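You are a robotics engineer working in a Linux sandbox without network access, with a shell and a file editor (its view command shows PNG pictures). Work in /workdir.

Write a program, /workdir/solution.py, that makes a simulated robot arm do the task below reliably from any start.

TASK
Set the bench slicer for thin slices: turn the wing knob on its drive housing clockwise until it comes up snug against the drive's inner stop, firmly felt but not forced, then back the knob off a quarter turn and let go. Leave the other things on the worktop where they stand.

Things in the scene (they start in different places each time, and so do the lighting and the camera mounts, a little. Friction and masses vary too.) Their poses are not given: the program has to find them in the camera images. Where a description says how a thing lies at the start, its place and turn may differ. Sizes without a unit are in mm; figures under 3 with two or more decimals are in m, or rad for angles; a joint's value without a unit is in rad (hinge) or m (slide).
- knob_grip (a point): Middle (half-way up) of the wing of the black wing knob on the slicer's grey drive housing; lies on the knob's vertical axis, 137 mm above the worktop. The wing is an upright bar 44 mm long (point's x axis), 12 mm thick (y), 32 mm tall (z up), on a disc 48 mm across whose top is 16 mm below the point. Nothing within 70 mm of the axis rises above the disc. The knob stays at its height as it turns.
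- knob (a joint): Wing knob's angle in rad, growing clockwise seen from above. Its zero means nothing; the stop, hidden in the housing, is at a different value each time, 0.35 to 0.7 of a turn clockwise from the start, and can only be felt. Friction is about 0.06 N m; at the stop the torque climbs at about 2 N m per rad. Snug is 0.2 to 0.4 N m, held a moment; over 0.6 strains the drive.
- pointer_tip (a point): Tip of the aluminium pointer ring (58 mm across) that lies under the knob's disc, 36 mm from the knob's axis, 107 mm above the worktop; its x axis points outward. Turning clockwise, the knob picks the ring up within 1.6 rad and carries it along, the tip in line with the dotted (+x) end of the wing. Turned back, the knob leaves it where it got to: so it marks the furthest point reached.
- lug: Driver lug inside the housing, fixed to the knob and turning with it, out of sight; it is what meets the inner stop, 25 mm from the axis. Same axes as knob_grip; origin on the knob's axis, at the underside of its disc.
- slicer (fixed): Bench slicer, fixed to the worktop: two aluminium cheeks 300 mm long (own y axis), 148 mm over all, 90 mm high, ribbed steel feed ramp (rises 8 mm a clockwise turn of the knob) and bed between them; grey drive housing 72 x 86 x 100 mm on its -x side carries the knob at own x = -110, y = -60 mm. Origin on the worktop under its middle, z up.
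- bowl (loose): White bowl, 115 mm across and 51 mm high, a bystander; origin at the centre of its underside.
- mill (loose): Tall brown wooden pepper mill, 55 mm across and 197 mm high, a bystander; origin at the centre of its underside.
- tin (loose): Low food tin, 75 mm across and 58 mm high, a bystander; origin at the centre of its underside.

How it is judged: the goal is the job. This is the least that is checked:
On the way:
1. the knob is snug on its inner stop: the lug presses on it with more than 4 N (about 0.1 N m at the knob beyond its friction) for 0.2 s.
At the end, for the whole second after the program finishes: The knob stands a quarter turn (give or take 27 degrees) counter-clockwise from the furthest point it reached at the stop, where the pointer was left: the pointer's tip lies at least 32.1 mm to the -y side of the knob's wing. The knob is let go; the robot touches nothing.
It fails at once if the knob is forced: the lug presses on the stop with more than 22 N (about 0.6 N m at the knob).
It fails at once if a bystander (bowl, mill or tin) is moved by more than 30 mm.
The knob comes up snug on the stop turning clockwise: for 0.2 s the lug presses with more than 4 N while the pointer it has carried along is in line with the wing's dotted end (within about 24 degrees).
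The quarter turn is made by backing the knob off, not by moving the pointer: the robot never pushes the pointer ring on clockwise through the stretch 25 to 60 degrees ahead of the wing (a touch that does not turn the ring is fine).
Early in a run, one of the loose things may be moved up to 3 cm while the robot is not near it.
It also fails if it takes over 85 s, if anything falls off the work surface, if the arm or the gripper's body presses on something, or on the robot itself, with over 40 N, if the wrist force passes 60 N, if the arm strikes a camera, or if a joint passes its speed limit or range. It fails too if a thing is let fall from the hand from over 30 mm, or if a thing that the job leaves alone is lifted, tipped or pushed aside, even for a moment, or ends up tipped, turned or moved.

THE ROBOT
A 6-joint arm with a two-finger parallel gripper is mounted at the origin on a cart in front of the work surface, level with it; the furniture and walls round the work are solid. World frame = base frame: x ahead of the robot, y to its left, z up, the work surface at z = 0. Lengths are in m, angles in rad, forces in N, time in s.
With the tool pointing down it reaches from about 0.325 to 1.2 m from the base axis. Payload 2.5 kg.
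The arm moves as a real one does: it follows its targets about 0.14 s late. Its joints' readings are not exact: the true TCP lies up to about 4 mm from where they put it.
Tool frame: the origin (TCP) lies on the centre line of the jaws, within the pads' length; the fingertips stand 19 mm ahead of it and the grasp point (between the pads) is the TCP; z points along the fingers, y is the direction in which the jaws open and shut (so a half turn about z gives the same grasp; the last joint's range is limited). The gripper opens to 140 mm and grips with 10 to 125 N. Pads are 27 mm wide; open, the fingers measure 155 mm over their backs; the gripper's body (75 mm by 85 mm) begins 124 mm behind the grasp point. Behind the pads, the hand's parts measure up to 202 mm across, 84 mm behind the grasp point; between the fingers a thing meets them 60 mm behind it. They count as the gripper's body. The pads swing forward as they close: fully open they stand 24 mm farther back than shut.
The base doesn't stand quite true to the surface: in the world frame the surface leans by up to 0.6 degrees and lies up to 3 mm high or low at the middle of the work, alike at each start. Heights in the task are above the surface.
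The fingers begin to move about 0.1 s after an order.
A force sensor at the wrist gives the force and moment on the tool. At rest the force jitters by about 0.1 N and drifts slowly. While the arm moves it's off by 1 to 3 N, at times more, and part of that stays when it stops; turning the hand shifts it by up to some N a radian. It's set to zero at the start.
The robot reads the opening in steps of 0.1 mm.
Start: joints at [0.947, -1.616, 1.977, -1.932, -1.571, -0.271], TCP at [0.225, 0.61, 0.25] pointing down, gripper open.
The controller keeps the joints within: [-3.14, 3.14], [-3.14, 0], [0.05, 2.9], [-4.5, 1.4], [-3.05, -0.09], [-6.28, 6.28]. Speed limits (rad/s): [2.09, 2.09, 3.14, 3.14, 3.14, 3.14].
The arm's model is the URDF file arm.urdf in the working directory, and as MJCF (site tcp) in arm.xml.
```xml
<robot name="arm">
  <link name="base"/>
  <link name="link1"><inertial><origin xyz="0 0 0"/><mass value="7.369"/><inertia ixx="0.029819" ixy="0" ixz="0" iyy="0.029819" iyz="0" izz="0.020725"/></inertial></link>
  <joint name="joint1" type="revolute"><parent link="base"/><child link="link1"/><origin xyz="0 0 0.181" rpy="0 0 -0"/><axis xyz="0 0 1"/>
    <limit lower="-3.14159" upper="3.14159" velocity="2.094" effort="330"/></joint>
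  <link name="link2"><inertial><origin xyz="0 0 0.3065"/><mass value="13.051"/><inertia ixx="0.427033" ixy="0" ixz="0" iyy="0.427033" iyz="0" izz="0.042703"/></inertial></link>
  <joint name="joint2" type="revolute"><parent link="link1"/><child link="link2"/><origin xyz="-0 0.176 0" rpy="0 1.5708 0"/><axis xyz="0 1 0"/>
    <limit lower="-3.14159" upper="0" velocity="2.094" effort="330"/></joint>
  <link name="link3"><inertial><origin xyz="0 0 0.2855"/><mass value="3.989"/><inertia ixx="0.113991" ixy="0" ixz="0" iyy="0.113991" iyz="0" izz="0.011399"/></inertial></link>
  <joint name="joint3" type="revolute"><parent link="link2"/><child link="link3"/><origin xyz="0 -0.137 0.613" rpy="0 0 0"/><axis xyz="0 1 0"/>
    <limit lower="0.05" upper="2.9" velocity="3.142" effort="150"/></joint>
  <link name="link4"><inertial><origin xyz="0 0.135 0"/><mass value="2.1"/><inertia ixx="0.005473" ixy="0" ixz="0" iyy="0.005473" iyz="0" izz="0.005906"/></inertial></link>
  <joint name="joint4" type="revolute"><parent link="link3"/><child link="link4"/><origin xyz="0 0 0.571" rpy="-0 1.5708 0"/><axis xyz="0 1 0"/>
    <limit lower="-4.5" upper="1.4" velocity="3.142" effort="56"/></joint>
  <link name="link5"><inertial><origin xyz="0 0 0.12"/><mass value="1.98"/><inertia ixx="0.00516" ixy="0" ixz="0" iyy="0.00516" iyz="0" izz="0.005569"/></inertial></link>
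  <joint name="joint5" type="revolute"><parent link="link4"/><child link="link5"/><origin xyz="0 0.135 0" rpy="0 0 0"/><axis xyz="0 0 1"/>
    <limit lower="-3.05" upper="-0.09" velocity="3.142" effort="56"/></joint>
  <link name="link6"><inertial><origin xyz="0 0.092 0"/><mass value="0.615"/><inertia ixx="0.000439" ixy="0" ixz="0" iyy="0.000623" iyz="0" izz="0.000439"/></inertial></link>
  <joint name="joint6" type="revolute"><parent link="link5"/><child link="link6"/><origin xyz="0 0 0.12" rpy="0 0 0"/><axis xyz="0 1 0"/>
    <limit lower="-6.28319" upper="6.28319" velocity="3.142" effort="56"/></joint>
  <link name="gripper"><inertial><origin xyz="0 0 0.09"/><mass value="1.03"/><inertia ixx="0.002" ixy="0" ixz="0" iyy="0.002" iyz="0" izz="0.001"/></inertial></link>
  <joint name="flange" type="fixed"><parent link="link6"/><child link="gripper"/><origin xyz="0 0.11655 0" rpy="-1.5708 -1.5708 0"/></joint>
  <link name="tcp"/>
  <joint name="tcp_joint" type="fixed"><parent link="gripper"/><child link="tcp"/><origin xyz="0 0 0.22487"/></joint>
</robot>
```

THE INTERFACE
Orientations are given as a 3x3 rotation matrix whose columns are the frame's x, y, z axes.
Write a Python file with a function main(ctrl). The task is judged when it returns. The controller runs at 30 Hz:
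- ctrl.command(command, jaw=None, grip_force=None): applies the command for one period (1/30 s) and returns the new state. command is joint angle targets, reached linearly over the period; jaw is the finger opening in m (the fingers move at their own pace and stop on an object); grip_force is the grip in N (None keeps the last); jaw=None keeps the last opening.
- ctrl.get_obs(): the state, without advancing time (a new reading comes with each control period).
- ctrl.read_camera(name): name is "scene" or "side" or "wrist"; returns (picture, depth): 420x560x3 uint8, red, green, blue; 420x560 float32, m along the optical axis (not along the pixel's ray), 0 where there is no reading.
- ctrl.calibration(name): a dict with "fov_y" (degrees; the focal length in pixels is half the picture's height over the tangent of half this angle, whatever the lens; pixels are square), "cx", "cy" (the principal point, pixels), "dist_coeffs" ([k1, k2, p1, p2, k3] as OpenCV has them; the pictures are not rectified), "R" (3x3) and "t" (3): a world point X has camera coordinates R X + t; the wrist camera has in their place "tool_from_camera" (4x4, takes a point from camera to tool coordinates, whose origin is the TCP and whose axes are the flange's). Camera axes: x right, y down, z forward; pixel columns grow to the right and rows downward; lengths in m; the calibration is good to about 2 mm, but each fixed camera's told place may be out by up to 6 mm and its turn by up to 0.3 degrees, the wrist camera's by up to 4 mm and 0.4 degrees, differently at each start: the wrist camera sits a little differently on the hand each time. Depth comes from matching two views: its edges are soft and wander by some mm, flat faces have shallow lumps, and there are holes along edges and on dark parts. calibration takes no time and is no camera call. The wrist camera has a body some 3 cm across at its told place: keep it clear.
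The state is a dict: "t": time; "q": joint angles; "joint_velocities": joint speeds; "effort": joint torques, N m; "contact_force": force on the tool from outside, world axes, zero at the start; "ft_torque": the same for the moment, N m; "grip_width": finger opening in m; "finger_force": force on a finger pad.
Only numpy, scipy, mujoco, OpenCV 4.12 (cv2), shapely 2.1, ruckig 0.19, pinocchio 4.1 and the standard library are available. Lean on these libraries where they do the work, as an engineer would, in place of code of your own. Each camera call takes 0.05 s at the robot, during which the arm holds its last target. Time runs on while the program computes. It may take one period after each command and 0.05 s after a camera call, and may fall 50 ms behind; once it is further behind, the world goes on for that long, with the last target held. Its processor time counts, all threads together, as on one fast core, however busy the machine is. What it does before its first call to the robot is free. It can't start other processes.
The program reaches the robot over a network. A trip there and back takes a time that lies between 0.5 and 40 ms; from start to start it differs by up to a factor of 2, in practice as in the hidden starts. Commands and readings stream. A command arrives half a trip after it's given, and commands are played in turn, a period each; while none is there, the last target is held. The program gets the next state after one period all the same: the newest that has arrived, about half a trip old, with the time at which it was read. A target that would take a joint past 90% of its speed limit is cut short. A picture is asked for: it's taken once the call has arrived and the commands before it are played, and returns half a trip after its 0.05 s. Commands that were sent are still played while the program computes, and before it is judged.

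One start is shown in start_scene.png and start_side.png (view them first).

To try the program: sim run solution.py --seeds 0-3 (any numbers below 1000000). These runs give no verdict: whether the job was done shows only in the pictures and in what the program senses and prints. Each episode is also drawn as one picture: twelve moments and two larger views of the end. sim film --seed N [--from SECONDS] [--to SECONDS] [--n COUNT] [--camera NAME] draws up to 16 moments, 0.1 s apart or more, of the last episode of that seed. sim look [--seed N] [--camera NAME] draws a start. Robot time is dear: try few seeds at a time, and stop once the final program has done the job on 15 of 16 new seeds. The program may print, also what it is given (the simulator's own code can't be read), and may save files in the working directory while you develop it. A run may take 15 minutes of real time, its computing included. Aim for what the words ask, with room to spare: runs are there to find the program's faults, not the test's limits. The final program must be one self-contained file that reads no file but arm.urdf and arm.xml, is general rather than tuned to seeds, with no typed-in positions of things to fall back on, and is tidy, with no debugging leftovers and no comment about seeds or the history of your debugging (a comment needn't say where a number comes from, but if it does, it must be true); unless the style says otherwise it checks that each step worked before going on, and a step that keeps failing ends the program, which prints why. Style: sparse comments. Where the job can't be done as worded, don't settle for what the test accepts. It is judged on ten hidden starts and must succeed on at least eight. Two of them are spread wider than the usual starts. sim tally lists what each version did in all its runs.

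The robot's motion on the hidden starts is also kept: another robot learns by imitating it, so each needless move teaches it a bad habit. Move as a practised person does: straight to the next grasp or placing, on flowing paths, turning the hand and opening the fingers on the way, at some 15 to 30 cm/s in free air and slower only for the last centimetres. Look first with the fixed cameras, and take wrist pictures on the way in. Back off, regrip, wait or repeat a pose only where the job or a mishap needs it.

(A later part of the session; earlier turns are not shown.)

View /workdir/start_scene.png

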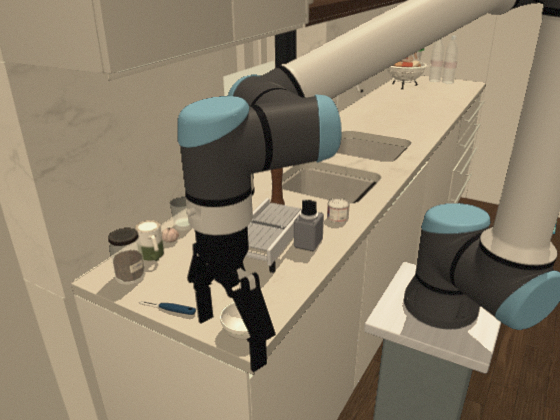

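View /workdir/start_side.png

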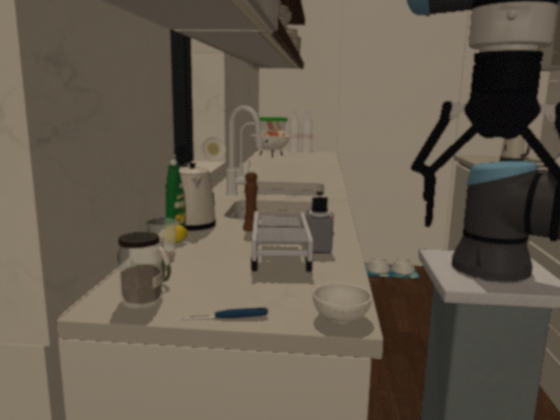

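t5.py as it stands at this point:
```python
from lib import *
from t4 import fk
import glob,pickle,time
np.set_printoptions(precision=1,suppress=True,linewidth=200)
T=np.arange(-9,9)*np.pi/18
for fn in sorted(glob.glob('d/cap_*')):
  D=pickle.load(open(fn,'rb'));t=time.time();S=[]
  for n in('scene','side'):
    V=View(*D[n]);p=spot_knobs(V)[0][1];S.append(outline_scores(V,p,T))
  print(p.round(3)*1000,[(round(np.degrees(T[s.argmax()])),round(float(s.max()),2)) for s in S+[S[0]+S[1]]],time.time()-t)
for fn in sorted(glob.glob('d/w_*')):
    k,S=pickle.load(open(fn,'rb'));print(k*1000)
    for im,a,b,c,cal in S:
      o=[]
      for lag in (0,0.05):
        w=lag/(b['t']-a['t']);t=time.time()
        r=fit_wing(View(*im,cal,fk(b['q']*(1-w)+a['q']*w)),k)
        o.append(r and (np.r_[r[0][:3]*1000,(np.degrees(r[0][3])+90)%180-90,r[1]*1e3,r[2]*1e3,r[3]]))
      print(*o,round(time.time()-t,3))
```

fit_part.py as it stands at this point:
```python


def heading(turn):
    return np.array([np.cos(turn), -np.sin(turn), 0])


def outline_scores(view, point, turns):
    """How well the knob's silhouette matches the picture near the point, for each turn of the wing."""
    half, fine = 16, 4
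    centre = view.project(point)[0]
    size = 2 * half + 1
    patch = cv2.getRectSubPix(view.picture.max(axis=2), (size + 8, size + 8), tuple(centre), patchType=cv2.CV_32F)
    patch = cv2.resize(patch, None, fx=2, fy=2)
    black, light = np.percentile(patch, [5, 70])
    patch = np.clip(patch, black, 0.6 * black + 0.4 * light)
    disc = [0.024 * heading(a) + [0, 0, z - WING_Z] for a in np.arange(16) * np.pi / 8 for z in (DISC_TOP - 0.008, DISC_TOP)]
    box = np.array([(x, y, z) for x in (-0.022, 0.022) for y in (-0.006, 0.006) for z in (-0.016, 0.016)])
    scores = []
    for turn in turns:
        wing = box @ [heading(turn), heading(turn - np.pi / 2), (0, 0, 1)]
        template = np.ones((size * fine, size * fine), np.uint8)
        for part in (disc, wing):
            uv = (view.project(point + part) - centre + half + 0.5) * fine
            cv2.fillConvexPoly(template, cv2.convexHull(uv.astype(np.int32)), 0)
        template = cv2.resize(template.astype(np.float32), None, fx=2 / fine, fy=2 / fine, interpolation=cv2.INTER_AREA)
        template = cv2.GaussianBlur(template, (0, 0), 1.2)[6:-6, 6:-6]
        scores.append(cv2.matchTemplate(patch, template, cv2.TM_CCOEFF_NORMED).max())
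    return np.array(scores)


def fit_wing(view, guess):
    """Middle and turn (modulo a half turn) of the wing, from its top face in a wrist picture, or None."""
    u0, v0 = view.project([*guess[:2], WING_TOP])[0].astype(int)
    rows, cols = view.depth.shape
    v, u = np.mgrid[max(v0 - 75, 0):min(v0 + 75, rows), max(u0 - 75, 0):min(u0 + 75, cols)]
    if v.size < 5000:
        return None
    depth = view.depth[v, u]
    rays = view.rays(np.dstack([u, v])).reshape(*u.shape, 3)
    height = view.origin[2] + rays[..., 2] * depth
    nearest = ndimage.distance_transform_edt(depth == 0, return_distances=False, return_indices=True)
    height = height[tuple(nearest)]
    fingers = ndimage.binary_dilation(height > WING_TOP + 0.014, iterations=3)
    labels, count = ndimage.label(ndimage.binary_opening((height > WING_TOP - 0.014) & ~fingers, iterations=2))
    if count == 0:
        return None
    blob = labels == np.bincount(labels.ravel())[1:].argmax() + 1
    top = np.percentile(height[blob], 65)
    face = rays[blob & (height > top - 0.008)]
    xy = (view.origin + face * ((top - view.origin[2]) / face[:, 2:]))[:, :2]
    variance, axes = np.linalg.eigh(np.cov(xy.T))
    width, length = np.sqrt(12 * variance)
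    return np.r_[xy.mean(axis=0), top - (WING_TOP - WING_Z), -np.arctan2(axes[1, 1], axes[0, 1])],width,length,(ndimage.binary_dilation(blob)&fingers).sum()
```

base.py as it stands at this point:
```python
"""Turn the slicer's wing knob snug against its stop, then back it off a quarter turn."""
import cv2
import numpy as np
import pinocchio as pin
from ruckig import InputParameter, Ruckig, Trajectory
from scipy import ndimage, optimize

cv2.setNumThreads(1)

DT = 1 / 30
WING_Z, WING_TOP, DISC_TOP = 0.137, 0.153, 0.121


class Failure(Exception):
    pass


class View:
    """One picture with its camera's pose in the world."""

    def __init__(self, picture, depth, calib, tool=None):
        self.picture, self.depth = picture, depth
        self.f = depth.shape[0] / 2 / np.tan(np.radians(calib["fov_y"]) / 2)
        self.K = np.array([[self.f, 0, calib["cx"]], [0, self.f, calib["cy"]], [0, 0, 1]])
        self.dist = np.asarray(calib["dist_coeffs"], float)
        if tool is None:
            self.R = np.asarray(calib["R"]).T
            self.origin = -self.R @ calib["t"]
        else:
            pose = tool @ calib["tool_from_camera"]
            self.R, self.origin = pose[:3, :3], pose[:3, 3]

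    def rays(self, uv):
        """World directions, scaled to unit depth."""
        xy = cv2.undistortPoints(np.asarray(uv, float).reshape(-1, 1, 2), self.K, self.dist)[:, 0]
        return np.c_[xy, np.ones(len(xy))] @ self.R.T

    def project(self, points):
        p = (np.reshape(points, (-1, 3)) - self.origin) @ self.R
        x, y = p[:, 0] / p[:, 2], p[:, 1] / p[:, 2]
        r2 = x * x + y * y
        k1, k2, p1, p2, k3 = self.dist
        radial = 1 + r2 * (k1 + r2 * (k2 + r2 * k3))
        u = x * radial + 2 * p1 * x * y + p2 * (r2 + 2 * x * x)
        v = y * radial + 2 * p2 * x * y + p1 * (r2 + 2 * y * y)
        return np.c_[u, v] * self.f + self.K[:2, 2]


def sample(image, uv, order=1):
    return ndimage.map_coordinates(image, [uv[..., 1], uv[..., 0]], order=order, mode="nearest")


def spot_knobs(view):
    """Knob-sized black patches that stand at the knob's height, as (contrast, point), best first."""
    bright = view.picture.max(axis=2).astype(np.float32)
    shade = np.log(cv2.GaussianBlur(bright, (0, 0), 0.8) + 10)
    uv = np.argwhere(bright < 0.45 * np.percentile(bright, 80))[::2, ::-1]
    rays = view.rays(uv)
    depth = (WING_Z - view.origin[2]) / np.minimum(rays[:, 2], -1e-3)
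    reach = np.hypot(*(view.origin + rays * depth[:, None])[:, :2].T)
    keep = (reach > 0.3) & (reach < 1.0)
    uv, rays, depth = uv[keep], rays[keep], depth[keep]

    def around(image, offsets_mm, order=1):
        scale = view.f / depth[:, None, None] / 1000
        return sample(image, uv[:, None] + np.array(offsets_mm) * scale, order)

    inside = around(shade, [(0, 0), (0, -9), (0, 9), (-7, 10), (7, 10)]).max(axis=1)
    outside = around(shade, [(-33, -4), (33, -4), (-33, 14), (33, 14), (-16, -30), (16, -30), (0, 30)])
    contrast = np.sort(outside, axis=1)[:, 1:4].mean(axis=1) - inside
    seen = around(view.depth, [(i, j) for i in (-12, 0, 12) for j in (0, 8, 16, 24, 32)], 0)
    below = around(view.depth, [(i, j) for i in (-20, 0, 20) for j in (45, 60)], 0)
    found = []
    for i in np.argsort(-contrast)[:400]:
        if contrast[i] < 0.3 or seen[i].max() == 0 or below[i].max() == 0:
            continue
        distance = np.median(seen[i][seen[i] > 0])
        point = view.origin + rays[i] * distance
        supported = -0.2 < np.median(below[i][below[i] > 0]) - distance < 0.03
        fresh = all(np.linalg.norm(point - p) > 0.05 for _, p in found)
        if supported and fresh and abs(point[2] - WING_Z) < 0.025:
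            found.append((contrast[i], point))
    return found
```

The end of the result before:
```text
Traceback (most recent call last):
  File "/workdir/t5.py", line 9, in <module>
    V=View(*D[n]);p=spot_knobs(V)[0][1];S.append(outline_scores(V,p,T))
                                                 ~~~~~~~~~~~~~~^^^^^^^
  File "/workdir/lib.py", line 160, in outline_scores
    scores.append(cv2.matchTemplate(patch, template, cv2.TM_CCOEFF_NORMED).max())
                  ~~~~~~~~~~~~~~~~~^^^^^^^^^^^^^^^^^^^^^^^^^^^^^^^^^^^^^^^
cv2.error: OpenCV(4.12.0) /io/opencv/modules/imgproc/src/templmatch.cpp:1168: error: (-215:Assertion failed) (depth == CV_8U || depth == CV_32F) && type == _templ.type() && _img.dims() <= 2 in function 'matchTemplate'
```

```bash
cd /workdir; sed -i 's/patch = np.clip(patch, black, 0.6 \* black + 0.4 \* light)/patch = np.clip(patch, black, 0.6 * black + 0.4 * light).astype(np.float32)/' fit_part.py; cat base.py arm_part.py fit_part.py > lib.py; python3 t5.py
```

```text
[575.  -7. 137.] [(10, 0.82), (50, 0.87), (-60, 1.66)] 0.143693208694458
[455.  99. 130.] [(30, 0.92), (50, 0.84), (40, 1.73)] 0.13492941856384277
[500. -51. 128.] [(30, 0.92), (-60, 0.85), (40, 1.73)] 0.1644604206085205
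[474. -82. 144.] [(30, 0.92), (50, 0.83), (30, 1.71)] 0.13384580612182617
[514.   0. 130.] [(70, 0.82), (50, 0.87), (50, 1.67)] 0.1369025707244873
[437. -38. 132.] [(20, 0.9), (-50, 0.87), (-50, 1.73)] 0.1421499252319336
[561. -91. 124.] [(10, 0.86), (60, 0.85), (-60, 1.67)] 0.12452387809753418
[519. -24. 146.] [(10, 0.89), (-60, 0.85), (-60, 1.74)] 0.14020228385925293
[ 497. -142.  138.] [(20, 0.84), (60, 0.85), (-60, 1.65)] 0.1495223045349121
[487. 140. 131.] [(30, 0.91), (50, 0.82), (40, 1.72)] 0.1221930980682373
[482. -59. 138.] [(50, 0.88), (60, 0.87), (50, 1.73)] 0.1556706428527832
[476. -91. 132.] [(30, 0.89), (-50, 0.9), (40, 1.74)] 0.12506318092346191
[435. -27. 137.] [(40, 0.9), (60, 0.86), (50, 1.74)] 0.13050603866577148
[521.  69. 139.] [(40, 0.9), (50, 0.85), (40, 1.72)] 0.1320047378540039
[423. 117. 135.] [(30, 0.9), (-50, 0.84), (40, 1.69)] 0.13966894149780273
[ 429. -162.  135.] [(-70, 0.91), (60, 0.86), (-60, 1.76)] 0.13385653495788574
[452.7  93.4 130.9]
[461.6  74.8 138.   35.2  18.5  37.1  15. ] [459.3  90.1 139.1  34.4  18.5  37.1  16. ] 0.007
[467.7  73.7 139.6  42.   17.3  29.1  17. ] [464.2  88.4 140.7  41.4  17.2  29.1  19. ] 0.007
[465.7  75.3 140.3  27.8  17.3  33.3  14. ] [461.6  87.2 141.3  27.2  17.4  33.1  13. ] 0.008
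[460.5  86.3 142.   23.1  14.8  37.9   0. ] [460.5  86.3 142.   23.1  14.8  37.9   0. ] 0.007
[459.7  87.2 142.5  24.9  14.3  38.5   0. ] [459.7  87.2 142.5  24.9  14.3  38.5   0. ] 0.008
[451.5  94.1 142.   -3.9  13.   21.9  35. ] [451.5  94.1 142.   -3.9  13.   21.9  35. ] 0.007
[568.6 -10.4 134. ]
[574.6 -31.2 139.2 -21.4  22.6  36.    0. ] [570.1 -16.  140.  -22.   22.7  36.    0. ] 0.006
[577.1 -30.9 140.5 -17.5  17.4  39.7   0. ] [571.7 -16.5 141.4 -18.1  17.4  39.7   0. ] 0.007
[578.9 -28.3 141.3 -16.1  16.6  36.3  17. ] [573.1 -17.  142.2 -16.8  16.7  36.1  18. ] 0.006
[574.8 -18.4 142.3 -20.6  13.5  37.8   0. ] [574.8 -18.4 142.3 -20.6  13.5  37.8   0. ] 0.007
[577.9 -19.4 142.4 -16.3  15.3  37.2   9. ] [577.9 -19.4 142.4 -16.3  15.3  37.2   9. ] 0.007
[565.1 -24.5 141.9 -39.6  10.2  27.5  24. ] [565.1 -24.5 141.9 -39.6  10.2  27.5  24. ] 0.007
[489.1 -48.2 128.8]
[493.2 -71.3 138.2  17.2  22.7  37.6   4. ] [490.9 -56.5 139.   16.3  22.9  37.5   4. ] 0.007
[502.2 -70.8 140.   30.5  17.2  25.1  17. ] [498.7 -56.2 141.   30.1  17.2  25.1  18. ] 0.007
[500.1 -70.7 139.9  15.8  16.4  30.3  16. ] [496.5 -59.4 140.7  15.3  16.5  30.1  15. ] 0.007
[495.2 -60.4 140.6   9.3  15.4  38.1   0. ] [495.2 -60.4 140.6   9.3  15.4  38.1   0. ] 0.007
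[493.6 -59.1 140.5  11.1  14.5  38.7   6. ] [493.6 -59.  140.5  11.1  14.5  38.7   6. ] 0.007
[484.  -54.5 140.2 -12.6  13.1  22.3  21. ] [484.  -54.5 140.2 -12.6  13.1  22.3  21. ] 0.007
```

```bash
cd /workdir; cat > solution.py <<'E'
"""Turn the slicer's wing knob snug against its stop, then back it off a quarter turn."""
import cv2
import numpy as np
import pinocchio as pin
from ruckig import InputParameter, Ruckig, Synchronization, Trajectory
from scipy import ndimage

cv2.setNumThreads(1)

DT = 1 / 30
WING_Z, WING_TOP = 0.137, 0.153
HOVER, GRASP = 0.053, 0.009  # TCP above the wing's middle; the low hover keeps the wrist under the wall cabinet
LOOK_JAW, CLEAR_JAW, GRIP = 0.07, 0.036, 40
FREE_TURN, MAX_TURN = 1.8, 5.0
FAST_SPIN, FEEL_SPIN = 1.5, 0.5
SNUG, TORQUE_LIMIT, STOP_STIFFNESS = 0.3, 0.45, 2.0
YIELD = 0.0003  # m/s per N

E
sed -n '/^class Failure/,$p' base.py >> solution.py; cat arm_part.py >> solution.py
python3 - <<'E'
s=open('fit_part.py').read()
s=s[s.index('def fit_wing'):]
s=s[:s.index('    return np.r_[xy')]+'''    if not (0.008 < width < 0.028 and 0.028 < length < 0.052 and length > 1.3 * width):
        return None
    turn = -np.arctan2(axes[1, 1], axes[0, 1])
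    return np.r_[xy.mean(axis=0), top - (WING_TOP - WING_Z), guess[3] + (turn - guess[3] + np.pi / 2) % np.pi - np.pi / 2]
'''
open('solution.py','a').write('\n\n'+s)
E
cat > exp.py <<'E'

def look(arm):
    before=arm.obs
    shot=arm.ctrl.read_camera('wrist');after=arm.obs=arm.ctrl.get_obs()
    w=min(1,0.048/(after['t']-before['t']))
    return View(*shot,arm.ctrl.calibration('wrist'),arm.tool(w*before['q']+(1-w)*after['q']))

def main(ctrl):
    arm=Arm(ctrl)
    k=np.mean([spot_knobs(View(*ctrl.read_camera(n),ctrl.calibration(n)))[0][1] for n in('scene','side')],0)
    k=np.r_[k[:2],WING_Z,-np.arctan2(k[1],k[0])]
    arm.jaw=LOOK_JAW
    up=np.array([0,0,1.,0])
    arm.follow(arm.plan(k+HOVER*up),lambda:np.linalg.norm(arm.pose[:2]-k[:2])<0.13)
    k=fit_wing(look(arm),k);print(k)
    arm.follow(arm.plan(k+HOVER*up),lambda:np.linalg.norm(arm.pose[:2]-k[:2])<0.003)
    k=fit_wing(look(arm),k);print(k)
    arm.jaw=CLEAR_JAW
    arm.follow(arm.plan(k+GRASP*up,speed=0.1))
    for i in range(6):arm.step(arm.pose)
    F0=arm.obs['contact_force'].copy();M0=arm.obs['ft_torque'].copy()
    arm.jaw=0;arm.grip=GRIP
    def go(w):
        p=arm.pose.copy();p[:2]+=YIELD*DT*np.clip((arm.obs['contact_force']-F0)[:2],-30,30);p[3]+=w*DT;arm.step(p)
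        return (arm.obs['ft_torque']-M0)[2]
    for i in range(45):go(0)
    w=0
    while arm.pose[3]-k[3]<MAX_TURN:
        w=min(0.5,w+0.05)
        if go(w)>0.17 or np.linalg.norm(arm.obs['contact_force'])>30:break
    for i in range(30):go(0)
    for i in range(47):go(-1)
    for i in range(10):go(0)
    arm.jaw=LOOK_JAW
    for i in range(15):arm.step(arm.pose)
    arm.follow(arm.plan(arm.pose+(HOVER-GRASP)*up,speed=0.1))
    for i in range(5):arm.step(arm.pose)
    print(fit_wing(look(arm),arm.pose),arm.pose)
E
cat > wrap.py <<'E'

_main=main
def main(ctrl):
    import pickle,time
    L=[];S=[]
    class W:
        def command(s,q,**k):
            o=ctrl.command(q,**k);L.append((np.array(q),k,o));return o
        def get_obs(s):return ctrl.get_obs()
        def calibration(s,n):return ctrl.calibration(n)
        def read_camera(s,n):
            a=ctrl.get_obs();r=ctrl.read_camera(n);S.append((n,r,a,ctrl.get_obs(),ctrl.calibration(n)));return r
    try:_main(W())
    finally:
        fn='/workdir/d/r_%d.pkl'%(time.time()*1000);print(fn);pickle.dump((L,S),open(fn,'wb'))
E
cat > plot.py <<'E'
import sys,glob,pickle,numpy as np,cv2,pinocchio as pin
m=pin.buildModelFromUrdf('arm.urdf');d=m.createData()
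def fk(q):
    pin.framesForwardKinematics(m,d,q);return d.oMf[m.getFrameId('tcp')].homogeneous
def panel(t,ys,name,W=780,H=190):
    im=np.full((H,W,3),255,'u1');ys=np.array(ys);lo,hi=ys.min(),ys.max()+1e-9
    X=lambda t_:(45+(t_-t[0])/(t[-1]-t[0])*(W-50));Y=lambda y:H-12-(y-lo)/(hi-lo)*(H-24)
    st=10**np.floor(np.log10((hi-lo)/2));st*=2 if (hi-lo)/st>10 else 1
    for y in np.arange(np.ceil(lo/st)*st,hi,st):
        cv2.line(im,(45,int(Y(y))),(W,int(Y(y))),(220,)*3);cv2.putText(im,'%.3g'%round(y,6),(0,int(Y(y))+4),0,.36,(0,0,0))
    for s in range(int(t[0])+1,int(t[-1])+1):
        cv2.line(im,(int(X(s)),0),(int(X(s)),H),(220,)*3);cv2.putText(im,str(s),(int(X(s)),H-1),0,.36,(0,0,0))
    for y,c in zip(ys,[(0,0,255),(0,150,0),(255,0,0),(0,0,0)]):cv2.polylines(im,[np.c_[X(t),Y(y)].astype('i4')],0,c)
    cv2.putText(im,name,(50,12),0,.45,(0,0,0));return im
if __name__=='__main__':
  cols=[]
  for fn in sorted(glob.glob('d/r_*'))[-int(sys.argv[1]):]:
    L,S=pickle.load(open(fn,'rb'));g=lambda k:np.array([l[2][k] for l in L]);t=g('t')
    P=np.array([fk(q)[:3,3] for q in g('q')]);Q=np.array([l[0] for l in L])
    cols.append(np.vstack([panel(t,g('contact_force').T,'F '+fn),panel(t,g('ft_torque').T,'M'),panel(t,[g('ft_torque')[:,2],g('effort')[:,5]],'Mz, eff6'),
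      panel(t,[g('q')[:,5],Q[:,5],g('joint_velocities')[:,5]],'q6'),panel(t,[np.minimum(g('grip_width')*1e3,72),g('finger_force')],'grip'),panel(t,np.clip((P-P[-1]).T*1e3,-8,8),'pos'),panel(t,[np.linalg.norm(np.gradient(P,axis=0),axis=1)/np.maximum(np.gradient(t),.01),P[:,2]],'speed,z')]))
  cv2.imwrite('a.png',np.hstack(cols))
E
cat solution.py exp.py wrap.py > dev.py; sim run dev.py --seeds 0-1; python3 plot.py 2
```

View /workdir/a.png

```text
seed 0: ran (17.51 s)
  peaks (forces smoothed over 0.04 s; joint_speed as a share of its limit): {'wrist_N': 10.21, 'joint_speed': 0.46}
  printed:
    [0.4575211  0.08928401 0.14026601 0.47266321]
    [0.45998633 0.08676289 0.14222431 0.39940256]
    [0.4589071  0.08734508 0.14209814 1.92090434] [0.45980079 0.08782825 0.19522431 1.94106923]
    /workdir/d/r_1799213995171.pkl
seed 1: ran (18.53 s)
  peaks (forces smoothed over 0.04 s; joint_speed as a share of its limit): {'wrist_N': 25.47, 'joint_speed': 0.32}
  printed:
    [ 0.57210481 -0.01579146  0.14132957 -0.33220522]
    [ 0.57476511 -0.01755118  0.14242834 -0.32423603]
    [ 0.57722163 -0.02150837  0.14254109  1.59497887] [ 0.57469052 -0.02186525  0.19542834  1.60076397]
    /workdir/d/r_1799213997230.pkl
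seed 0 drawn, picture: /workdir/pics/film_21_0.png
seed 1 drawn, picture: /workdir/pics/film_21_1.png
2 run
```

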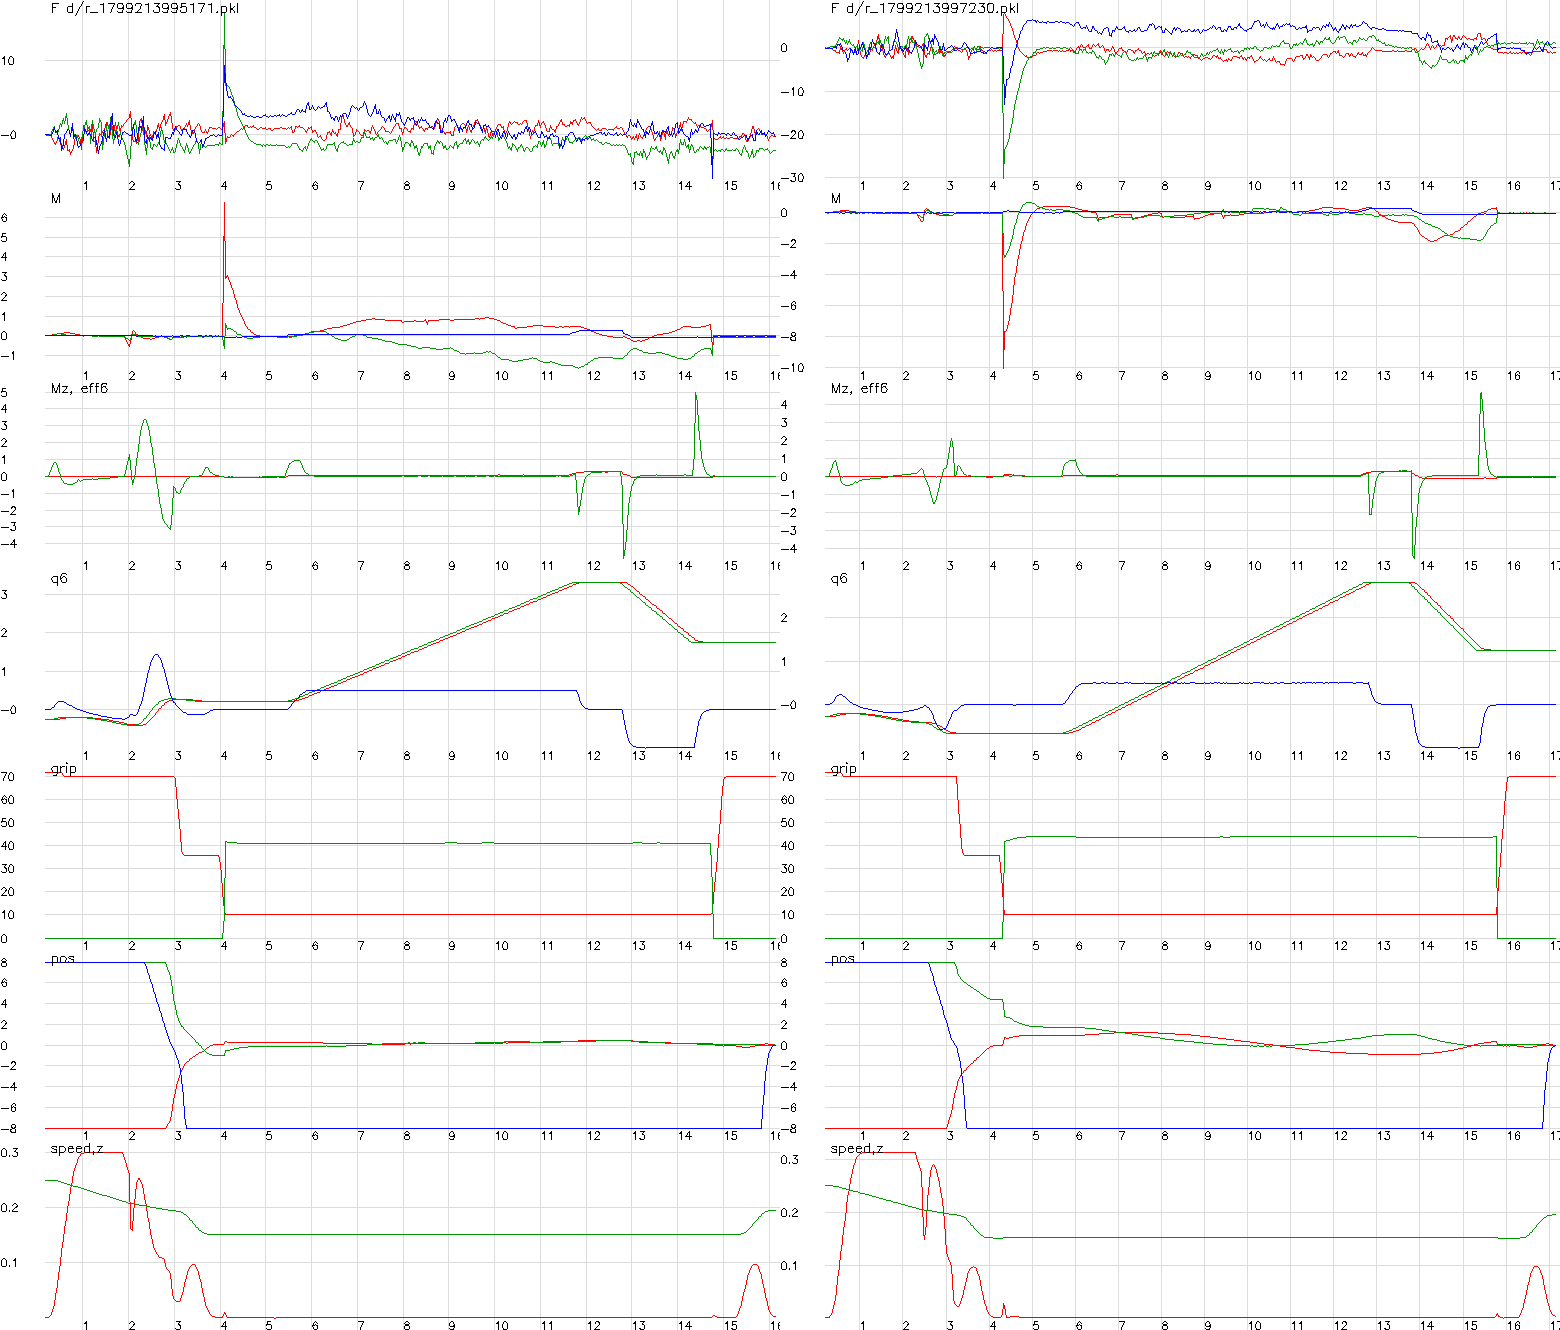

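```bash
cd /workdir; sed -i "s/panel(t,\[g('ft_torque')\[:,2\],g('effort')\[:,5\]\],'Mz, eff6')/panel(t,[g('ft_torque')[:,2]],'Mz',H=300)/" plot.py; python3 plot.py 2; python3 - <<'E'
from plot import *
np.set_printoptions(precision=3,suppress=True,linewidth=200)
ims=[]
for fn in sorted(glob.glob('d/r_*'))[-2:]:
    L,S=pickle.load(open(fn,'rb'));M=np.array([l[2]['ft_torque'][2] for l in L]);i=np.argmax((M>.17)&(np.arange(len(M))>160))
    for l in L[i-7:i+12]:print(l[2]['t'],np.array([l[0][5],l[2]['q'][5],l[2]['ft_torque'][2],l[2]['effort'][5],l[2]['grip_width']]))
    ims.append(cv2.resize(S[-1][1][0][130:290,200:360,::-1],None,fx=4,fy=4))
cv2.imwrite('b.png',np.hstack(ims))
E
```

View /workdir/a.png

View /workdir/b.png

View /workdir/pics/film_21_1.png

```text
11.525 [3.216 3.139 0.067 0.012 0.01 ]
11.5583 [3.233 3.156 0.078 0.013 0.01 ]
11.5917 [3.25  3.172 0.071 0.021 0.01 ]
11.625 [3.266 3.189 0.087 0.018 0.01 ]
11.6583 [3.283 3.206 0.113 0.045 0.01 ]
11.6917 [3.3   3.222 0.143 0.073 0.01 ]
11.725 [3.316 3.239 0.165 0.096 0.01 ]
11.7583 [3.316 3.256 0.178 0.134 0.01 ]
11.7917 [ 3.316  3.272  0.206 -0.52   0.01 ]
11.825 [ 3.316  3.287  0.228 -2.291  0.01 ]
11.8583 [ 3.316  3.298  0.242 -1.982  0.01 ]
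11.8917 [ 3.316  3.305  0.25  -1.259  0.01 ]
11.925 [ 3.316  3.309  0.259 -0.708  0.01 ]
11.9583 [ 3.316  3.312  0.262 -0.334  0.01 ]
11.9917 [ 3.316  3.314  0.272 -0.094  0.01 ]
12.025 [3.317 3.315 0.277 0.053 0.01 ]
12.0583 [3.317 3.315 0.262 0.14  0.01 ]
12.0917 [3.317 3.316 0.267 0.186 0.01 ]
12.125 [3.317 3.316 0.275 0.22  0.01 ]
12.5 [2.706 2.625 0.054 0.003 0.01 ]
12.5333 [2.723 2.641 0.06  0.007 0.01 ]
12.5667 [2.739 2.658 0.068 0.021 0.01 ]
12.6 [2.756 2.675 0.09  0.035 0.01 ]
12.6333 [2.773 2.691 0.117 0.075 0.01 ]
12.6667 [2.789 2.708 0.142 0.093 0.01 ]
12.7 [2.806 2.725 0.162 0.121 0.01 ]
12.7333 [2.823 2.741 0.185 0.136 0.01 ]
12.7667 [2.823 2.758 0.222 0.172 0.01 ]
12.8 [2.823 2.775 0.232 0.192 0.01 ]
12.8333 [ 2.823  2.79   0.262 -2.086  0.01 ]
12.8667 [ 2.823  2.802  0.27  -2.088  0.01 ]
12.9 [ 2.823  2.81   0.28  -1.381  0.01 ]
12.9333 [ 2.823  2.815  0.29  -0.776  0.01 ]
12.9667 [ 2.823  2.818  0.283 -0.367  0.01 ]
13.0 [ 2.823  2.82   0.295 -0.096  0.01 ]
13.0333 [2.823 2.821 0.29  0.056 0.01 ]
13.0667 [2.823 2.822 0.294 0.162 0.01 ]
13.1 [2.823 2.822 0.293 0.216 0.01 ]
```

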